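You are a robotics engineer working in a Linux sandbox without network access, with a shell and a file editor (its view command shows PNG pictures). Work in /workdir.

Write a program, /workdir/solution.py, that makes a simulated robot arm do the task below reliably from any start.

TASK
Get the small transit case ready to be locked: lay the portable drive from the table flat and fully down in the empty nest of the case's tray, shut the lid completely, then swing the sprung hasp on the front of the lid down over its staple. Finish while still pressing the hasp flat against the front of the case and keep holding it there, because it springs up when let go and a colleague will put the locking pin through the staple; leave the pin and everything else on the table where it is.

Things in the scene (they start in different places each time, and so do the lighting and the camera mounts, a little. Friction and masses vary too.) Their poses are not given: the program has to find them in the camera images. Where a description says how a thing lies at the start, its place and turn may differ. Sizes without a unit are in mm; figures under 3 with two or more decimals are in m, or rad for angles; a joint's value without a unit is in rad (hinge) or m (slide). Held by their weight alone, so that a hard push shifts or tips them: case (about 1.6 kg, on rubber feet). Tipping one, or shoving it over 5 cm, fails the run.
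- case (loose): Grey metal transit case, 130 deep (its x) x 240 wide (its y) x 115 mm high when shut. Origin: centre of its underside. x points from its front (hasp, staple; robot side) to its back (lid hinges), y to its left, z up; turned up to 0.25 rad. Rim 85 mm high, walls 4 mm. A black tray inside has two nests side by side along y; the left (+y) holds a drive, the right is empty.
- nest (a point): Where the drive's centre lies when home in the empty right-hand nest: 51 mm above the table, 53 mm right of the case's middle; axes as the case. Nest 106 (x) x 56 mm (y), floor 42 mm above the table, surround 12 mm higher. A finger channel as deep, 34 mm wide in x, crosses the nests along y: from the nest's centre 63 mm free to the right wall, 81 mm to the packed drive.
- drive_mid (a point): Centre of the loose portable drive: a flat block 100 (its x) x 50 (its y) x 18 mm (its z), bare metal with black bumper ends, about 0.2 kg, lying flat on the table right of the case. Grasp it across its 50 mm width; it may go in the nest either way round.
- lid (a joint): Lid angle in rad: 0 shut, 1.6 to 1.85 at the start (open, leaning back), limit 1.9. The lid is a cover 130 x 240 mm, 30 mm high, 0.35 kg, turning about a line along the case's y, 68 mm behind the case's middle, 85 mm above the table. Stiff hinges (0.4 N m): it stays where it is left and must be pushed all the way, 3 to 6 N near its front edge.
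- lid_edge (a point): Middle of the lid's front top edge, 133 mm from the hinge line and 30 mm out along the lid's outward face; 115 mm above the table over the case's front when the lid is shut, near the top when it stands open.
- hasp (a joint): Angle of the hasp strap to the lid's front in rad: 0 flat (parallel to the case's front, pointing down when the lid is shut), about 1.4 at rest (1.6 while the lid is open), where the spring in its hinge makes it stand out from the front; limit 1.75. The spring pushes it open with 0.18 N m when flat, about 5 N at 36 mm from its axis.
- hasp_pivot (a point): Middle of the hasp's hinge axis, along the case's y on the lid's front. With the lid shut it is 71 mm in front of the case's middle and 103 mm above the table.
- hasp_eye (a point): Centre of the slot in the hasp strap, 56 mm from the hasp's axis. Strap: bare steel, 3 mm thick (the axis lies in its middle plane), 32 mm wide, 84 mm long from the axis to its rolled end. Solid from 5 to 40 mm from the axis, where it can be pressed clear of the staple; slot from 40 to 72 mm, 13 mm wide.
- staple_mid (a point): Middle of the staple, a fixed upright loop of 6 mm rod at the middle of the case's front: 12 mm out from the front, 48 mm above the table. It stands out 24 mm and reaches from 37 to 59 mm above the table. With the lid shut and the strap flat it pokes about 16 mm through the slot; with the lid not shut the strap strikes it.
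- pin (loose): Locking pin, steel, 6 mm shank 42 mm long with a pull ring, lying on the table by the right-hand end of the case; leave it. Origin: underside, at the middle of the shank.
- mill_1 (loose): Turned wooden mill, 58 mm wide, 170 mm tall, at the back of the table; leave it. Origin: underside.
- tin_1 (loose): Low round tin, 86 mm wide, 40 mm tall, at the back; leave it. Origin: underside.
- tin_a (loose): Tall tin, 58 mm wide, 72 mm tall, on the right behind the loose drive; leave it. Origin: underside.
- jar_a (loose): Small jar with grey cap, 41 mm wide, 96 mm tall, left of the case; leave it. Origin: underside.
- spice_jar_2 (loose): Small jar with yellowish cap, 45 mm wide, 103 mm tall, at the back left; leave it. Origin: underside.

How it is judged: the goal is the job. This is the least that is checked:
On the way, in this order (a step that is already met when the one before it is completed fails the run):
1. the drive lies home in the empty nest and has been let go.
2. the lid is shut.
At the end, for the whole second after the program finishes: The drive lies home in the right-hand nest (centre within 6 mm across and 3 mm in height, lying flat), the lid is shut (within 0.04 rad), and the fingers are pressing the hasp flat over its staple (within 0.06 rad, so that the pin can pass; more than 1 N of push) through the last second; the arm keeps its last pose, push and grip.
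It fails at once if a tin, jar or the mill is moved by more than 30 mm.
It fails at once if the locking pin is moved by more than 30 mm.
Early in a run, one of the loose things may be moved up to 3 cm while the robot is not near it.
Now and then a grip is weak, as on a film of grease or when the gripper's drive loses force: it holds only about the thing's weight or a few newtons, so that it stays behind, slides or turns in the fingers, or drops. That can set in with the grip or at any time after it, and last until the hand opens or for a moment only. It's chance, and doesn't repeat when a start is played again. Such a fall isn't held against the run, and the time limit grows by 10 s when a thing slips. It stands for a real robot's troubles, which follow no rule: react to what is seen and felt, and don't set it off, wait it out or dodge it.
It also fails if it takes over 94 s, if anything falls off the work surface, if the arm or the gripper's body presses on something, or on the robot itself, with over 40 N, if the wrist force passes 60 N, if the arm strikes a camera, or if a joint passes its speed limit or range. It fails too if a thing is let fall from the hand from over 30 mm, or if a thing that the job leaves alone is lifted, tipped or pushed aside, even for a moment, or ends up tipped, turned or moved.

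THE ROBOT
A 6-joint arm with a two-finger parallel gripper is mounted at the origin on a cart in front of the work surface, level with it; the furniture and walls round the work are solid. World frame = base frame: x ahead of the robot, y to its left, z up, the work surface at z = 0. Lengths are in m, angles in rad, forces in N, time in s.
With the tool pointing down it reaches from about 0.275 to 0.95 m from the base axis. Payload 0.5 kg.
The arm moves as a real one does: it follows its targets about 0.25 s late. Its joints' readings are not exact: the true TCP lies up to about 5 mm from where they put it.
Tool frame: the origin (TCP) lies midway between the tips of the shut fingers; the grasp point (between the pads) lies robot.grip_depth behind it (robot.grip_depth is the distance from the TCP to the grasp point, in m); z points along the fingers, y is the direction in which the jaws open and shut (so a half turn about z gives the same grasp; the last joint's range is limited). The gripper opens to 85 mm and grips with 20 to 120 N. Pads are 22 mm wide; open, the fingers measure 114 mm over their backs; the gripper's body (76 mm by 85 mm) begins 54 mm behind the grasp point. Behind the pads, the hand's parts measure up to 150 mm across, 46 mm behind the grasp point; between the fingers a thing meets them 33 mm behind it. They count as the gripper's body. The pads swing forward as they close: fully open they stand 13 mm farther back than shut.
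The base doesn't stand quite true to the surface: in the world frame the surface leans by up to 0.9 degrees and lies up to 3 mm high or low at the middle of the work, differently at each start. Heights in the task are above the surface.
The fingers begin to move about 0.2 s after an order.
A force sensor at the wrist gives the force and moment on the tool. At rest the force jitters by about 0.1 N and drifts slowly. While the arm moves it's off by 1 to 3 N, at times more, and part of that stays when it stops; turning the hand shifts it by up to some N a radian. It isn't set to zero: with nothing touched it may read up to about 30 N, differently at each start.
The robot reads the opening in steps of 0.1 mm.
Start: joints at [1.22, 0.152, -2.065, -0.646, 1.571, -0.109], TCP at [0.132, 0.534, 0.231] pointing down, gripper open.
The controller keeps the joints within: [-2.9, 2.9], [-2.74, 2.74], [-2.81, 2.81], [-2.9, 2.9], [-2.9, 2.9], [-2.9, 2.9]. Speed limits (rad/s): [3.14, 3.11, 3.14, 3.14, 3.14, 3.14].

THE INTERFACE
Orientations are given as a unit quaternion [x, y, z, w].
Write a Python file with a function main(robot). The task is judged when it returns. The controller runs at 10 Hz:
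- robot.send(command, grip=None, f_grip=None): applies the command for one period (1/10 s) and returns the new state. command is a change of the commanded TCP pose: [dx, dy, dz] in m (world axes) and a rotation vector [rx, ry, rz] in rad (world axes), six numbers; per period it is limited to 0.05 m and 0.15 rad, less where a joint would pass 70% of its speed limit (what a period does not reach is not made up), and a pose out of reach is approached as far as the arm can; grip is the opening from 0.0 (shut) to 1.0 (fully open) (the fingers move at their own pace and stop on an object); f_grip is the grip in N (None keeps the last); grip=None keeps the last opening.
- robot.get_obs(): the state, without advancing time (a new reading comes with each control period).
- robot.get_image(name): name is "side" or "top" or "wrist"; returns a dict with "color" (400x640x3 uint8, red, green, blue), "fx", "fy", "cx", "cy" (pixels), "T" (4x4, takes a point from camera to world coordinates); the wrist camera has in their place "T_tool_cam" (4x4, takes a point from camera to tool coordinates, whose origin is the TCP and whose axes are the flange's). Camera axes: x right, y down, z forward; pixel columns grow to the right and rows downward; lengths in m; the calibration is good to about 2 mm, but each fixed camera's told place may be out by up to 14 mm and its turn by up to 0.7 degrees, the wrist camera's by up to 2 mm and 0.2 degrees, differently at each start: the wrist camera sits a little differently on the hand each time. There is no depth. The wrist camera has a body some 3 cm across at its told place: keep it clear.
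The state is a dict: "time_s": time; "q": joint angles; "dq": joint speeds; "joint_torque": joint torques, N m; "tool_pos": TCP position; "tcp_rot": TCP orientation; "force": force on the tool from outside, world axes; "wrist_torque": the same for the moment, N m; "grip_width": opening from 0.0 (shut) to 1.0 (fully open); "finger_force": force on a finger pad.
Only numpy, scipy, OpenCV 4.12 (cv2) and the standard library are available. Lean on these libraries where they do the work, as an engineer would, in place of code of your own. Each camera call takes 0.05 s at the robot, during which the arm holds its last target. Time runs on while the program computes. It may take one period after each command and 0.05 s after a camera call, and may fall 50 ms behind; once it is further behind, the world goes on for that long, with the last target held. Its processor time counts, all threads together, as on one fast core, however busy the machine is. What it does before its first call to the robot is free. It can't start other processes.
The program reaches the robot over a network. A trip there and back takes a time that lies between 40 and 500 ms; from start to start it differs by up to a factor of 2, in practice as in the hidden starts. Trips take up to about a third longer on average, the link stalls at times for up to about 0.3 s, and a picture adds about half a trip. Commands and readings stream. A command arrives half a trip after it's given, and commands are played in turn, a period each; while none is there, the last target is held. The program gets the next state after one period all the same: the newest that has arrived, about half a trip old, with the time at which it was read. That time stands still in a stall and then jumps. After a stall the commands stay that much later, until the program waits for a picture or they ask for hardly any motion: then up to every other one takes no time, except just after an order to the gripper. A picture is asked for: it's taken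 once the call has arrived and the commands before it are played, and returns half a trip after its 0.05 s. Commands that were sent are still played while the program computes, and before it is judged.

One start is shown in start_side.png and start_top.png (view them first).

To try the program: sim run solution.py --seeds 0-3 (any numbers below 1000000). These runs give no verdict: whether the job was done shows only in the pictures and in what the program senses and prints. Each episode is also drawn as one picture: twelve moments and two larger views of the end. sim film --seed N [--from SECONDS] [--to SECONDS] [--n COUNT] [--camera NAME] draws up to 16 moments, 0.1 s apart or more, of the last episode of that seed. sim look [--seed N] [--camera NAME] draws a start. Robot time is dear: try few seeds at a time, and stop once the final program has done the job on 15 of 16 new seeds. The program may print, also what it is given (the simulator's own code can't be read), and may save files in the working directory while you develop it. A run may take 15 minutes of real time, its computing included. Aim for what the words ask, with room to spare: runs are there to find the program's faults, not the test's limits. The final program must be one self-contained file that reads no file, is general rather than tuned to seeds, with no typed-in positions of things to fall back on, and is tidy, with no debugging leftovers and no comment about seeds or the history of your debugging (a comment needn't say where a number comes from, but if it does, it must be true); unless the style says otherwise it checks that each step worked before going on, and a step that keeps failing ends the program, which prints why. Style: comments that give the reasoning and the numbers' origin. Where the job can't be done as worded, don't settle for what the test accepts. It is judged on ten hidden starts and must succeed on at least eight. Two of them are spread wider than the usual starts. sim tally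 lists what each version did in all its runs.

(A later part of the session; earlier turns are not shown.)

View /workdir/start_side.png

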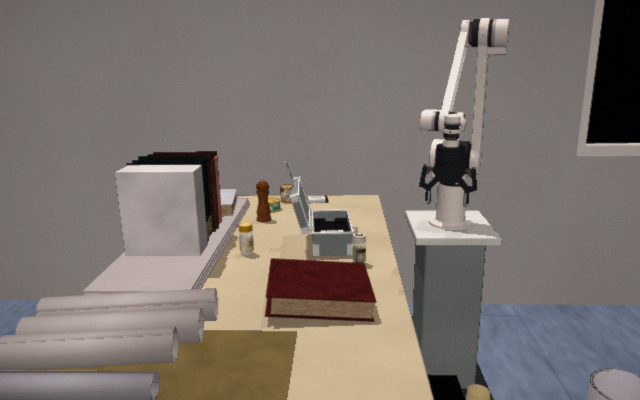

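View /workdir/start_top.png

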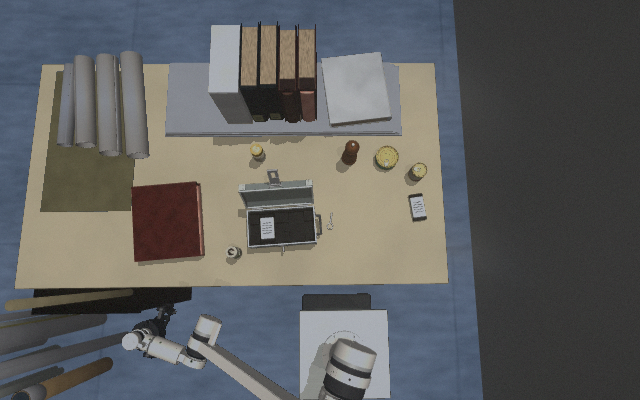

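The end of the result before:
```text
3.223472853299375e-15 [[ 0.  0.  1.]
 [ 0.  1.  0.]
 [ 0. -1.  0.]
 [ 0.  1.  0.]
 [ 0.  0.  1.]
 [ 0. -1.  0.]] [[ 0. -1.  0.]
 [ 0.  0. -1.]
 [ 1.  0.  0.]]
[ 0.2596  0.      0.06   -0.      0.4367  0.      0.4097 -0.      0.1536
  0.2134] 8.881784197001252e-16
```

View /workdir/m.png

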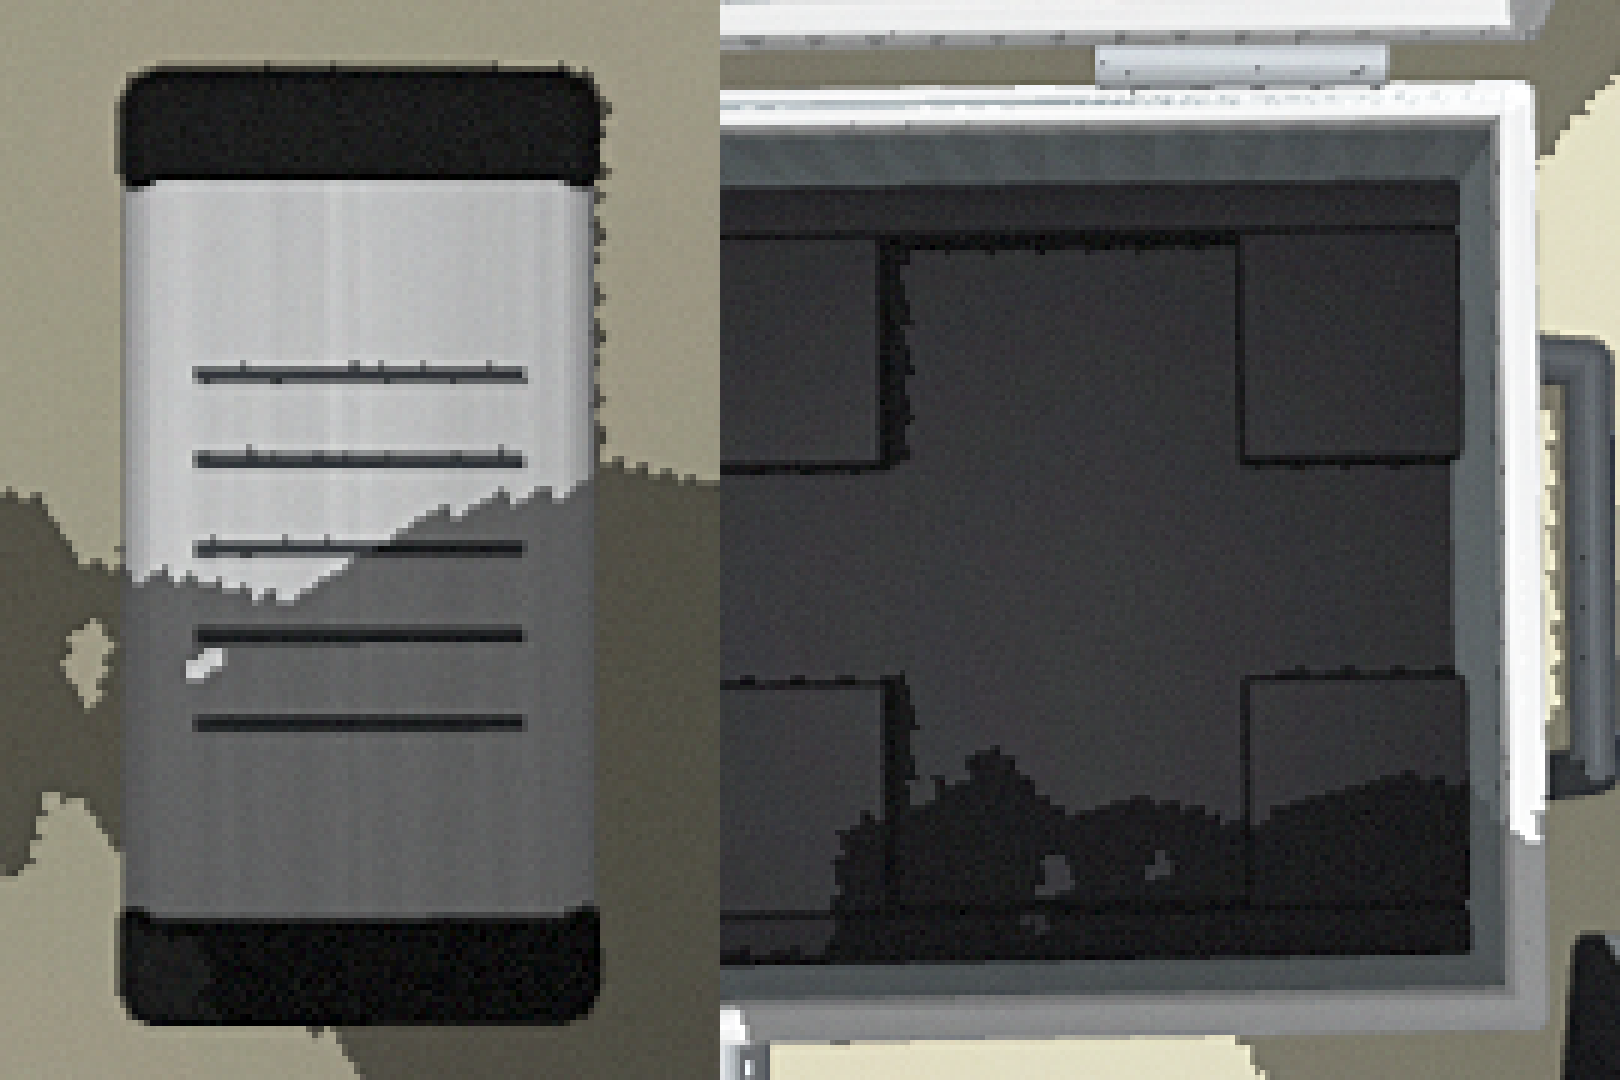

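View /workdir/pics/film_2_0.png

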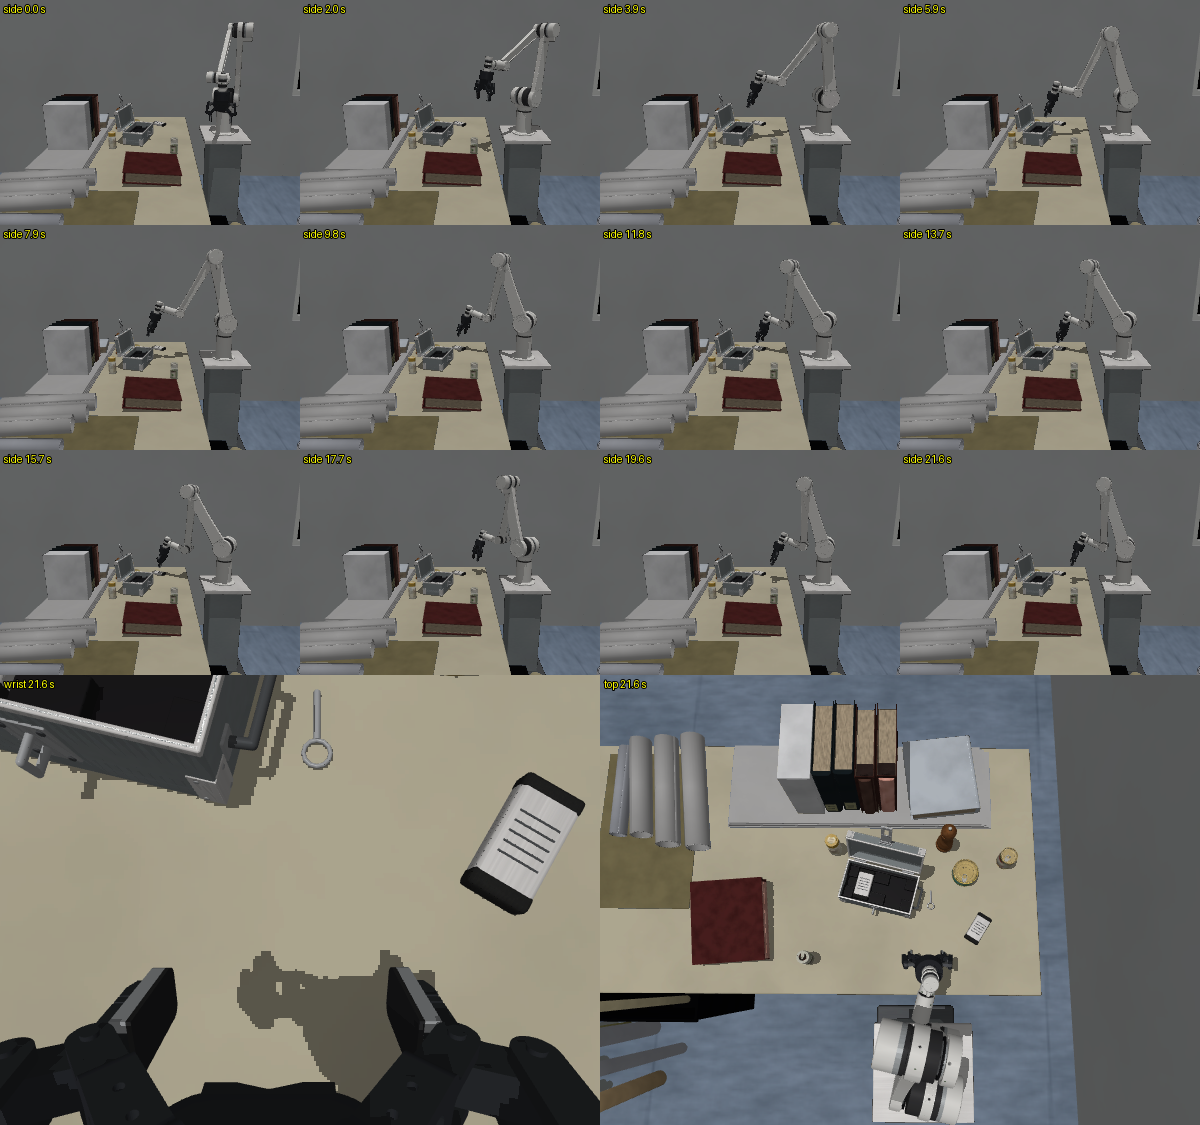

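```bash
cd /workdir; cat > vis.py <<'E'
import cv2
import numpy as np
from scipy.ndimage import map_coordinates
from scipy.spatial.transform import Rotation

cv2.setNumThreads(1)
MM = 1e-3


# ---------------------------------------------------------------- poses (4x4 matrices)

def pose(p=(0, 0, 0), rotvec=(0, 0, 0)):
    T = np.eye(4)
    T[:3, :3] = Rotation.from_rotvec(rotvec).as_matrix()
    T[:3, 3] = p
    return T


def apply(T, points):
    return np.asarray(points, float) @ T[:3, :3].T + T[:3, 3]


def rotvec_of(T):
    return Rotation.from_matrix(T[:3, :3]).as_rotvec()


def yaw_of(T):
    return np.arctan2(T[1, 0], T[0, 0])


def tilt_of(T):
    return np.arccos(np.clip(T[2, 2], -1, 1))


inv = np.linalg.inv


# ---------------------------------------------------------------- what the things look like

class Edges:
    """Points along a thing's visible edges, each with the direction from dark to bright."""

    def __init__(self, lines):
        points, along, bright = [], [], []
        for a, b, towards_bright, count in lines:
            a, b = np.array(a, float) * MM, np.array(b, float) * MM
            points += list(np.linspace(a, b, count))
            along += [(b - a) / np.linalg.norm(b - a)] * count
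            bright += [towards_bright] * count
        self.points, self.along, self.bright = np.array(points), np.array(along), np.array(bright, float)


BUMPER_X = 38.0
GROOVES_X = (-18, -9, 0, 9, 18)
GROOVE_Y = 17.0


def drive_lines(y=0.0, z=9.0, sides=True):
    lines = []
    for s in (-1, 1):
        lines.append(((s * BUMPER_X, y - 18, z), (s * BUMPER_X, y + 18, z), (-s, 0, 0), 14))
        for x in GROOVES_X:
            lines.append(((x + s * 0.8, y - 14, z), (x + s * 0.8, y + 14, z), (s, 0, 0), 5))
            lines.append(((x - 0.1, y + s * GROOVE_Y, z), (x + 0.1, y + s * GROOVE_Y, z), (0, s, 0), 2))
        if sides:
            lines.append(((s * 50, y - 18, z - 3), (s * 50, y + 18, z - 3), (s, 0, 0), 8))
            for e in (-1, 1):
                lines.append(((e * 40, y + s * 25, z - 3), (e * 46, y + s * 25, z - 3), (0, s, 0), 4))
    return lines


def open_case_lines():
    lines = []
    for s in (-1, 1):
        for z in (54, 80):
            lines.append(((s * 61, -108, z), (s * 61, 108, z), (s, 0, 0), 36))
        lines.append(((-55, s * 116, 80), (55, s * 116, 80), (0, s, 0), 24))
        for e in (-1, 1):
            lines.append(((e * 22, s * 116, 54), (e * 56, s * 116, 54), (0, s, 0), 10))
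    return lines


class View:
    def __init__(self, shot, tool=None):
        self.K = np.array([[shot["fx"], 0, shot["cx"]], [0, shot["fy"], shot["cy"]], [0, 0, 1]])
        self.T = shot["T"] if tool is None else tool @ shot["T_tool_cam"]
        self.tool = tool
        self.color = shot["color"]
        grey = cv2.cvtColor(shot["color"], cv2.COLOR_RGB2GRAY).astype(np.float32)
        self.log = np.log(cv2.GaussianBlur(grey, (0, 0), 0.6) + 15)
        self.grey = grey
        self.hidden = np.zeros(grey.shape, np.uint8)

    def project(self, points):
        c = apply(inv(self.T), points) @ self.K.T
        return c[:, :2] / np.maximum(c[:, 2:], 1e-3)
E
cat > t3.py <<'E'
from vis import *
import pickle
from scipy.optimize import least_squares
np.set_printoptions(precision=2,suppress=True,linewidth=160)
L,P=pickle.load(open('d/p1.pkl','rb'))
W=[View(c,pose(c['obs']['tool_pos'],Rotation.from_quat(c['obs']['tcp_rot']).as_rotvec())) for c in P if 'T_tool_cam' in c]
def meas(v,T,E,rng):
    p=apply(T,E.points);uv=v.project(p);t=v.project(p+1e-3*E.along@T[:3,:3].T)-uv
    n=t[:,::-1]*[1,-1];n/=np.linalg.norm(n,axis=1)[:,None]
    n*=np.sign(((v.project(p+1e-3*E.bright@T[:3,:3].T)-uv)*n).sum(1))[:,None]
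    s=np.arange(-rng,rng+.01,.25);q=uv[:,None]+s[None,:,None]*n[:,None]
    I=map_coordinates(cv2.GaussianBlur(v.grey,(0,0),.6),[q[...,1],q[...,0]],order=3,mode='nearest');g=np.gradient(I,axis=1)
    k=g.argmax(1);return uv+s[k][:,None]*n,n,s[k],g.max(1)*4
def fit(v,T,E):
  for rng in (12,6,3,2):
    uv,n,s,g=meas(v,T,E,rng)
    r=least_squares(lambda x:np.r_[((v.project(apply(T@pose(x[:3],x[3:]),E.points))-uv)*n).sum(1),x[3:5]*20],np.zeros(6),loss='cauchy',f_scale=rng/5)
    T=T@pose(r.x[:3],r.x[3:])
  return T
ims=[]
for v in W[:3]:
    T=fit(v,pose([.58,.139,0],[0,0,-.25]),Edges(open_case_lines()));print(T[:3,3]*1e3,rotvec_of(T)*1e3)
    for l in open_case_lines()+drive_lines(53,60,False)[:3]+drive_lines(53,60,False)[11:14]:
        uv,n,s,g=meas(v,T,Edges([l]),3);print('  ',l[:3],np.median(s),np.median(g).round())
    D=fit(v,T@pose([0,.053,.051]),Edges(drive_lines(sides=False)));X=inv(T)@D;print('packed',X[:3,3]*1e3,rotvec_of(X)*1e3)
for v in W[3:6]:
    T=fit(v,pose([.46,-.17,.009],[0,0,-.55]),Edges(drive_lines()));print(T[:3,3]*1e3,rotvec_of(T)*1e3)
    print(np.array([np.median(meas(v,T,Edges([l]),2)[2]) for l in drive_lines()]).reshape(2,-1))
E
python3 t3.py
```

```text
[579.81 145.27  15.75] [ 230.93   24.29 -239.94]
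   ((-61, -108, 54), (-61, 108, 54), (-1, 0, 0)) 0.0 121.0
   ((-61, -108, 80), (-61, 108, 80), (-1, 0, 0)) 0.0 118.0
   ((-55, -116, 80), (55, -116, 80), (0, -1, 0)) -1.5 72.0
   ((-22, -116, 54), (-56, -116, 54), (0, -1, 0)) 0.0 66.0
   ((22, -116, 54), (56, -116, 54), (0, -1, 0)) 1.125 74.0
   ((61, -108, 54), (61, 108, 54), (1, 0, 0)) 0.625 25.0
   ((61, -108, 80), (61, 108, 80), (1, 0, 0)) 1.25 53.0
   ((-55, 116, 80), (55, 116, 80), (0, 1, 0)) -1.125 26.0
   ((-22, 116, 54), (-56, 116, 54), (0, 1, 0)) 3.0 14.0
   ((22, 116, 54), (56, 116, 54), (0, 1, 0)) 1.125 3.0
   ((-38.0, 35, 60), (-38.0, 71, 60), (1, 0, 0)) -1.75 105.0
   ((-18.8, 39, 60), (-18.8, 67, 60), (-1, 0, 0)) 0.25 12.0
   ((-18.1, 36.0, 60), (-17.9, 36.0, 60), (0, -1, 0)) 1.0 3.0
   ((38.0, 35, 60), (38.0, 71, 60), (-1, 0, 0)) -3.0 4.0
   ((-17.2, 39, 60), (-17.2, 67, 60), (1, 0, 0)) -3.0 28.0
   ((-18.1, 70.0, 60), (-17.9, 70.0, 60), (0, 1, 0)) 0.625 1.0
packed [ 2.04 55.2  23.65] [ 565.23 -123.04   91.4 ]
[580.4  146.03   5.56] [  49.04   25.82 -222.5 ]
   ((-61, -108, 54), (-61, 108, 54), (-1, 0, 0)) -0.75 32.0
   ((-61, -108, 80), (-61, 108, 80), (-1, 0, 0)) -0.75 29.0
   ((-55, -116, 80), (55, -116, 80), (0, -1, 0)) -0.125 5.0
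   ((-22, -116, 54), (-56, -116, 54), (0, -1, 0)) 0.125 59.0
   ((22, -116, 54), (56, -116, 54), (0, -1, 0)) 1.5 72.0
   ((61, -108, 54), (61, 108, 54), (1, 0, 0)) -0.5 28.0
   ((61, -108, 80), (61, 108, 80), (1, 0, 0)) 0.25 66.0
   ((-55, 116, 80), (55, 116, 80), (0, 1, 0)) 0.25 24.0
   ((-22, 116, 54), (-56, 116, 54), (0, 1, 0)) -0.25 33.0
   ((22, 116, 54), (56, 116, 54), (0, 1, 0)) 0.25 37.0
   ((-38.0, 35, 60), (-38.0, 71, 60), (1, 0, 0)) 1.5 113.0
   ((-18.8, 39, 60), (-18.8, 67, 60), (-1, 0, 0)) -1.25 91.0
   ((-18.1, 36.0, 60), (-17.9, 36.0, 60), (0, -1, 0)) -1.25 1.0
   ((38.0, 35, 60), (38.0, 71, 60), (-1, 0, 0)) 0.0 133.0
   ((-17.2, 39, 60), (-17.2, 67, 60), (1, 0, 0)) 1.25 80.0
   ((-18.1, 70.0, 60), (-17.9, 70.0, 60), (0, 1, 0)) 2.5 7.0
packed [ 0.89 57.95 46.97] [-39.04  -8.17 -15.11]
[592.31 136.74   8.26] [-153.97 -139.79 -246.88]
   ((-61, -108, 54), (-61, 108, 54), (-1, 0, 0)) -0.375 3.0
   ((-61, -108, 80), (-61, 108, 80), (-1, 0, 0)) 0.75 11.0
   ((-55, -116, 80), (55, -116, 80), (0, -1, 0)) 0.25 12.0
   ((-22, -116, 54), (-56, -116, 54), (0, -1, 0)) 1.625 21.0
   ((22, -116, 54), (56, -116, 54), (0, -1, 0)) -1.625 69.0
   ((61, -108, 54), (61, 108, 54), (1, 0, 0)) 0.125 70.0
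   ((61, -108, 80), (61, 108, 80), (1, 0, 0)) 0.0 69.0
   ((-55, 116, 80), (55, 116, 80), (0, 1, 0)) -0.375 1.0
   ((-22, 116, 54), (-56, 116, 54), (0, 1, 0)) 0.375 3.0
   ((22, 116, 54), (56, 116, 54), (0, 1, 0)) 0.125 2.0
   ((-38.0, 35, 60), (-38.0, 71, 60), (1, 0, 0)) 0.75 1.0
   ((-18.8, 39, 60), (-18.8, 67, 60), (-1, 0, 0)) 3.0 2.0
   ((-18.1, 36.0, 60), (-17.9, 36.0, 60), (0, -1, 0)) -0.5 0.0
   ((38.0, 35, 60), (38.0, 71, 60), (-1, 0, 0)) -1.0 2.0
   ((-17.2, 39, 60), (-17.2, 67, 60), (1, 0, 0)) 1.5 4.0
   ((-18.1, 70.0, 60), (-17.9, 70.0, 60), (0, 1, 0)) 1.25 0.0
packed [-4.13 55.43 56.01] [149.33 169.31   7.36]
[ 459.62 -180.54   10.29] [  13.23    6.46 -550.89]
[[ 0.    0.    0.    0.   -0.25  0.    0.    0.    0.    0.25  0.    0.    0.    0.5 ]
 [ 0.    0.   -0.25  0.25 -0.25  0.    0.    0.   -0.25  0.25  0.    0.    0.25  0.5 ]]
[ 464.19 -174.02    9.97] [  16.39   -2.05 -556.27]
[[ 0.    0.    2.   -0.25  0.    0.    1.12 -0.25  2.    0.25  0.88  0.25 -0.38  1.12]
 [ 0.25  0.25  1.38  0.    2.    0.    0.62  0.    0.    0.25  0.25  0.25  0.   -1.5 ]]
[ 463.1  -175.43   10.13] [  11.14    2.08 -543.89]
[[ 0.25 -0.25  0.38  0.25  1.   -0.25  0.    0.25  1.25  0.   -1.38  0.25 -0.88  0.62]
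 [ 0.    0.    1.5   0.   -1.12  0.   -0.5   0.    2.    0.    2.    0.    0.5  -0.5 ]]
```

```bash
cd /workdir; python3 - <<'E'
s=open('vis.py').read()
s=s[:s.index('class View:')]+'''class View:
    """One picture with its camera's pose; `tool` is the hand's pose for a wrist picture."""

    def __init__(self, shot, tool=None):
        self.K = np.array([[shot["fx"], 0, shot["cx"]], [0, shot["fy"], shot["cy"]], [0, 0, 1]])
        self.T = shot["T"] if tool is None else tool @ shot["T_tool_cam"]
        self.tool = tool
        grey = cv2.cvtColor(shot["color"], cv2.COLOR_RGB2GRAY).astype(np.float32)
        self.grey = cv2.GaussianBlur(grey, (0, 0), 0.6)
        # In the logarithm a shadow leaves contrasts as they are; the 15 keeps noise in the black down.
        self.log = np.log(self.grey + 15)
        # Pixels that must not be used: the border, and what hide() adds.
        self.hidden = cv2.copyMakeBorder(np.zeros(np.subtract(grey.shape, 8), np.uint8), 4, 4, 4, 4,
                                         cv2.BORDER_CONSTANT, value=1)

    def project(self, points):
        P = self.K @ inv(self.T)[:3]
        c = points @ P[:, :3].T + P[:, 3]
        return c[..., :2] / np.maximum(c[..., 2:], 1e-3)

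    def lookup(self, image, uv):
        h, w = image.shape[:2]
        return image[np.clip(uv[..., 1] + 0.5, 0, h - 1).astype(int), np.clip(uv[..., 0] + 0.5, 0, w - 1).astype(int)]

    def hide(self, T, xs, ys, zs):
        """Mask the outline of a box (limits in mm, in the frame T)."""
        corners = np.array([(x, y, z) for x in xs for y in ys for z in zs]) * MM
        uv = np.clip(self.project(apply(T, corners)), -3000, 3000)
        cv2.fillConvexPoly(self.hidden, cv2.convexHull(uv.astype(np.int32)), 1)

    def hide_fingers(self, opening):
        """Mask both fingers: pad, last link and the wider linkage behind, each with a margin."""
        for s in (-1, 1):
            inner = opening / MM / 2 - 2
            self.hide(self.tool, (-14, 14), (s * inner, s * (inner + 14)), (-50, 2))
            self.hide(self.tool, (-17, 17), (s * inner, s * (inner + 26)), (-60, -18))
            self.hide(self.tool, (-22, 22), (0, s * 78), (-85, -46))

    def normals(self, edges, T):
        """Pixels of the edge points, and there the unit normals from dark to bright."""
        uv = self.project(apply(T, edges.points))
        t = self.project(apply(T, edges.points + MM * edges.along)) - uv
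        b = self.project(apply(T, edges.points + MM * edges.bright)) - uv
        n = t[:, ::-1] * (1, -1)
        n *= (np.sign((n * b).sum(1)) / (np.linalg.norm(n, axis=1) + 1e-9))[:, None]
        return uv, n

    def search(self, edges, T, reach, step, turns, heights=(0.0,), blur=1.5):
        """Best of a grid of shifts and turns of T, scored by how the picture's slopes agree with the edges."""
        smooth = cv2.GaussianBlur(self.log, (0, 0), blur)
        slope = np.dstack([cv2.Sobel(smooth, -1, 1, 0), cv2.Sobel(smooth, -1, 0, 1)]) / 8
        slope /= np.linalg.norm(slope, axis=2, keepdims=True) + 0.12 / blur
        slope[self.hidden > 0] = 0
        grid = np.arange(-reach, reach + step / 2, step)
        shifts = np.array([(x, y, z) for x in grid for y in grid for z in heights])
        best = (-np.inf, T)
        for turn in turns:
            turned = T @ pose(rotvec=(0, 0, turn))
            n = self.normals(edges, turned)[1][::2]
            uv = self.project(apply(turned, edges.points[::2])[None] + shifts[:, None])
            score = np.einsum("spk,pk->s", self.lookup(slope, uv), n)
            if score.max() > best[0]:
                best = (score.max(), pose(shifts[score.argmax()]) @ turned)
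        return best[1]

    def find_edges(self, edges, T, span):
        """For each edge point the strongest rise of the right sign within `span` pixels along its normal."""
        uv, n = self.normals(edges, T)
        s = np.arange(-span - 0.5, span + 0.6, 0.25)
        q = uv[:, None] + s[None, :, None] * n[:, None]
        profile = map_coordinates(self.grey, [q[..., 1], q[..., 0]], order=1, mode="nearest")
        rise = gaussian_filter1d(profile, 2, axis=1, order=1, mode="nearest") * 4
        rise /= profile.mean(1, keepdims=True) + 15
        k = rise.argmax(1)
        seen = self.lookup(self.hidden, uv) == 0
        found = seen & (rise.max(1) > 0.06) & (np.abs(s[k]) <= span)
        return uv + s[k, None] * n, n, seen, found

    def fit(self, edges, T, tilt_sigma, spans=(3, 2, 1.5)):
        """Refine T on the edges. Returns the pose and the share of visible edge points that agree with it.

        A single view from above tells tilt only weakly, so the tilt is drawn towards that of T
        with the given standard deviation (an edge point counts as good to one pixel).
        """
        x = np.zeros(6)
        for span in spans:
            uv, n, seen, found = self.find_edges(edges, T @ pose(x[:3], x[3:]), span)
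            if found.sum() < 25:
                return T, 0.0

            def misses(x):
                at = self.project(apply(T @ pose(x[:3], x[3:]), edges.points[found]))
                return ((at - uv[found]) * n[found]).sum(1)

            def cost(x):
                # Cauchy loss on the edges only, since shadows and reflections give false ones.
                r = misses(x) / (span / 3)
                return np.r_[np.sign(r) * np.sqrt(np.log1p(r * r)) * span / 3, x[3:5] / tilt_sigma, x[:3] / 0.02]

            x = least_squares(cost, x, method="lm", x_scale=[MM] * 3 + [0.01] * 3, xtol=1e-3, ftol=1e-4).x
        return T @ pose(x[:3], x[3:]), np.sum(np.abs(misses(x)) < 0.8) / seen.sum()

    def locate(self, template, pixel, centre, half, height, yaws, avoid=None):
        """Template search on the horizontal plane at `height`, in a square round `centre`.

        The template is a plan view (rows along the thing's x, columns along its y) of `pixel` m
        per pixel. Returns the pose (at that height) and the normalised correlation.
        """
        size = int(2 * half / pixel) + max(template.shape)
        best = (None, -1.0)
        for yaw in yaws:
            corner = pose((centre[0], centre[1], height), (0, 0, yaw)) @ pose((-size * pixel / 2,) * 2 + (0,))
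            to_world = corner @ np.array([[0, pixel, 0], [pixel, 0, 0], [0, 0, 0], [0, 0, 1]])
            plan = cv2.warpPerspective(self.log, self.K @ inv(self.T)[:3] @ to_world, (size, size),
                                       flags=cv2.INTER_LINEAR | cv2.WARP_INVERSE_MAP,
                                       borderValue=float(self.log.mean()))
            score = cv2.matchTemplate(plan, template, cv2.TM_CCOEFF_NORMED)
            middle = (np.array(template.shape[::-1]) - 1) / 2
            if avoid is not None:
                x, y, _ = apply(inv(corner), avoid) / pixel
                cv2.circle(score, (int(y - middle[0]), int(x - middle[1])), int(0.035 / pixel), -1.0, -1)
            _, peak, _, at = cv2.minMaxLoc(score)
            if peak > best[1]:
                best = (pose((to_world @ np.r_[at + middle, 1])[:3], (0, 0, yaw)), peak)
        return best


def plan_view(patches, pixel):
    """Template from nested rectangles (x, y, half length, half width in mm; grey level), the first outermost."""
    hx, hy = patches[0][2:4]
    x, y = np.mgrid[-hx + 0.25:hx:0.5, -hy + 0.25:hy:0.5]
    grey = np.zeros(x.shape, np.float32)
    for cx, cy, ax, ay, level in patches:
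        grey[(np.abs(x - cx) <= ax) & (np.abs(y - cy) <= ay)] = level
    small = cv2.resize(grey, (round(2 * hy * MM / pixel), round(2 * hx * MM / pixel)), interpolation=cv2.INTER_AREA)
    return np.log(cv2.GaussianBlur(small, (0, 0), 0.7) + 15)
'''
s=s.replace("import map_coordinates","import gaussian_filter1d, map_coordinates\nfrom scipy.optimize import least_squares")
open('vis.py','w').write(s)
E
cat > t3.py <<'E'
from vis import *
import pickle,time
np.set_printoptions(precision=2,suppress=True,linewidth=160)
L,P=pickle.load(open('d/p1.pkl','rb'))
W=[View(c,pose(c['obs']['tool_pos'],Rotation.from_quat(c['obs']['tcp_rot']).as_rotvec())) for c in P if 'T_tool_cam' in c]
def off(v,T,l):
    E=Edges([l]);uv0,_=v.normals(E,T);uv,n,seen,f=v.find_edges(E,T,2.5);return (np.median(((uv-uv0)*n).sum(1)[f]) if f.any() else np.nan),f.mean()
E=Edges(open_case_lines()+drive_lines(53,60,False));ims=[]
for v in W[:3]:
    v.hide_fingers(.085);t=time.time()
    T=v.search(E,pose([.58,.139,0],[0,0,-.25]),.045,.003,np.arange(-.09,.1,.03),blur=2.5)
    T=v.search(E,T,.003,.001,np.arange(-.02,.021,.01),np.arange(-.009,.01,.003),blur=1.2)
    T,q=v.fit(E,T,.01);print(T[:3,3]*1e3,rotvec_of(T)*1e3,q,time.time()-t)
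    for l in open_case_lines()+drive_lines(53,60,False)[:3]+drive_lines(53,60,False)[11:14]:
        print('  ',l[:3],np.array(off(v,T,l)))
    D,q=v.fit(Edges(drive_lines(sides=False)),T@pose([0,.053,.051]),.05);X=inv(T)@D;print('packed',X[:3,3]*1e3,rotvec_of(X)*1e3,q)
    im=cv2.resize(cv2.cvtColor(np.clip(v.grey*1.3+v.hidden*50,0,255).astype(np.uint8),cv2.COLOR_GRAY2BGR),None,fx=3,fy=3)
    for u in v.project(apply(T,E.points)):cv2.circle(im,tuple((u*3+1.5).astype(int)),1,(0,0,255),-1)
    ims.append(im)
cv2.imwrite('m.png',ims[1])
E=Edges(drive_lines())
for v in W[3:6]:
    T=v.search(E,pose([.46,-.17,.009],[0,0,-.55]),.02,.002,np.arange(-.09,.1,.03),blur=1.5)
    T,q=v.fit(E,T,.05);print(T[:3,3]*1e3,rotvec_of(T)*1e3,q)
    print(np.array([off(v,T,l)[0] for l in drive_lines()]).reshape(2,-1))
E
python3 t3.py
```

View /workdir/m.png

```text
[581.81 149.51   4.29] [   8.27   27.6  -235.24] 0.8272727272727273 0.07951831817626953
   ((-61, -108, 54), (-61, 108, 54), (-1, 0, 0)) [0.37 1.  ]
   ((-61, -108, 80), (-61, 108, 80), (-1, 0, 0)) [-0.25  1.  ]
   ((-55, -116, 80), (55, -116, 80), (0, -1, 0)) [0. 1.]
   ((-22, -116, 54), (-56, -116, 54), (0, -1, 0)) [-1.5  1. ]
   ((22, -116, 54), (56, -116, 54), (0, -1, 0)) [-1.  1.]
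   ((61, -108, 54), (61, 108, 54), (1, 0, 0)) [-0.25  1.  ]
   ((61, -108, 80), (61, 108, 80), (1, 0, 0)) [0.75 1.  ]
   ((-55, 116, 80), (55, 116, 80), (0, 1, 0)) [1.5 1. ]
   ((-22, 116, 54), (-56, 116, 54), (0, 1, 0)) [-1.  1.]
   ((22, 116, 54), (56, 116, 54), (0, 1, 0)) [-0.5  1. ]
   ((-38.0, 35, 60), (-38.0, 71, 60), (1, 0, 0)) [-0.25  1.  ]
   ((-18.8, 39, 60), (-18.8, 67, 60), (-1, 0, 0)) [0.25 1.  ]
   ((-18.1, 36.0, 60), (-17.9, 36.0, 60), (0, -1, 0)) [0.25 1.  ]
   ((38.0, 35, 60), (38.0, 71, 60), (-1, 0, 0)) [-0.25  1.  ]
   ((-17.2, 39, 60), (-17.2, 67, 60), (1, 0, 0)) [0. 1.]
   ((-18.1, 70.0, 60), (-17.9, 70.0, 60), (0, 1, 0)) [-0.5  1. ]
packed [-0.15 52.5  51.78] [-2.25 -6.88 -2.29] 1.0
[582.68 149.1    2.09] [   6.12   11.2  -231.77] 0.8954703832752613 0.07203078269958496
   ((-61, -108, 54), (-61, 108, 54), (-1, 0, 0)) [0.   0.64]
   ((-61, -108, 80), (-61, 108, 80), (-1, 0, 0)) [-0.12  0.22]
   ((-55, -116, 80), (55, -116, 80), (0, -1, 0)) [0.5  0.92]
   ((-22, -116, 54), (-56, -116, 54), (0, -1, 0)) [-0.62  1.  ]
   ((22, -116, 54), (56, -116, 54), (0, -1, 0)) [-0.25  1.  ]
   ((61, -108, 54), (61, 108, 54), (1, 0, 0)) [-0.5  1. ]
   ((61, -108, 80), (61, 108, 80), (1, 0, 0)) [1.25 1.  ]
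   ((-55, 116, 80), (55, 116, 80), (0, 1, 0)) [-0.25  1.  ]
   ((-22, 116, 54), (-56, 116, 54), (0, 1, 0)) [0. 1.]
   ((22, 116, 54), (56, 116, 54), (0, 1, 0)) [0. 1.]
   ((-38.0, 35, 60), (-38.0, 71, 60), (1, 0, 0)) [-0.5  1. ]
   ((-18.8, 39, 60), (-18.8, 67, 60), (-1, 0, 0)) [0.25 1.  ]
   ((-18.1, 36.0, 60), (-17.9, 36.0, 60), (0, -1, 0)) [-0.75  1.  ]
   ((38.0, 35, 60), (38.0, 71, 60), (-1, 0, 0)) [-0.25  1.  ]
   ((-17.2, 39, 60), (-17.2, 67, 60), (1, 0, 0)) [0. 1.]
   ((-18.1, 70.0, 60), (-17.9, 70.0, 60), (0, 1, 0)) [0.75 1.  ]
packed [-0.22 52.56 52.68] [ 3.16  9.43 -5.31] 0.9795918367346939
[582.99 148.83   3.12] [   5.76    8.32 -234.83] 0.9142857142857143 0.07418179512023926
   ((-61, -108, 54), (-61, 108, 54), (-1, 0, 0)) [nan  0.]
   ((-61, -108, 80), (-61, 108, 80), (-1, 0, 0)) [nan  0.]
   ((-55, -116, 80), (55, -116, 80), (0, -1, 0)) [0.25 0.42]
   ((-22, -116, 54), (-56, -116, 54), (0, -1, 0)) [nan  0.]
   ((22, -116, 54), (56, -116, 54), (0, -1, 0)) [-1.25  1.  ]
   ((61, -108, 54), (61, 108, 54), (1, 0, 0)) [-0.25  1.  ]
   ((61, -108, 80), (61, 108, 80), (1, 0, 0)) [0.25 1.  ]
   ((-55, 116, 80), (55, 116, 80), (0, 1, 0)) [-0.5   0.42]
   ((-22, 116, 54), (-56, 116, 54), (0, 1, 0)) [0.  0.2]
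   ((22, 116, 54), (56, 116, 54), (0, 1, 0)) [0.25 1.  ]
   ((-38.0, 35, 60), (-38.0, 71, 60), (1, 0, 0)) [nan  0.]
   ((-18.8, 39, 60), (-18.8, 67, 60), (-1, 0, 0)) [nan  0.]
   ((-18.1, 36.0, 60), (-17.9, 36.0, 60), (0, -1, 0)) [nan  0.]
   ((38.0, 35, 60), (38.0, 71, 60), (-1, 0, 0)) [-0.12  1.  ]
   ((-17.2, 39, 60), (-17.2, 67, 60), (1, 0, 0)) [nan  0.]
   ((-18.1, 70.0, 60), (-17.9, 70.0, 60), (0, 1, 0)) [nan  0.]
packed [ 0.05 52.93 51.87] [23.01 -3.84 -4.71] 1.0
[ 459.58 -180.58   10.17] [   8.54    8.39 -551.83] 0.9923076923076923
[[ 0.    0.25  0.    0.   -0.25  0.    0.    0.25 -0.25  0.5   0.    0.    0.    0.5 ]
 [ 0.12  0.   -0.25  0.25 -0.25  0.25 -0.12  0.25 -0.25  0.25  0.    0.    0.25  0.5 ]]
[ 460.14 -180.59    9.85] [   5.44    1.37 -548.82] 1.0
[[ 0.    0.   -0.25  0.   -0.25  0.   -0.25  0.   -0.25  0.25  0.    0.12  0.25  0.5 ]
 [ 0.25  0.25  0.    0.   -0.25  0.    0.    0.    0.    0.    0.    0.    0.25  0.25]]
[ 460.03 -180.48   10.27] [  11.61    4.41 -548.44] 1.0
[[ 0.25 -0.25 -0.25  0.25 -0.25  0.   -0.25  0.5  -0.25  0.25 -0.12  0.25  0.25  0.5 ]
 [ 0.    0.   -0.12  0.   -0.12  0.    0.    0.   -0.25  0.   -0.25  0.    0.25  0.25]]
```

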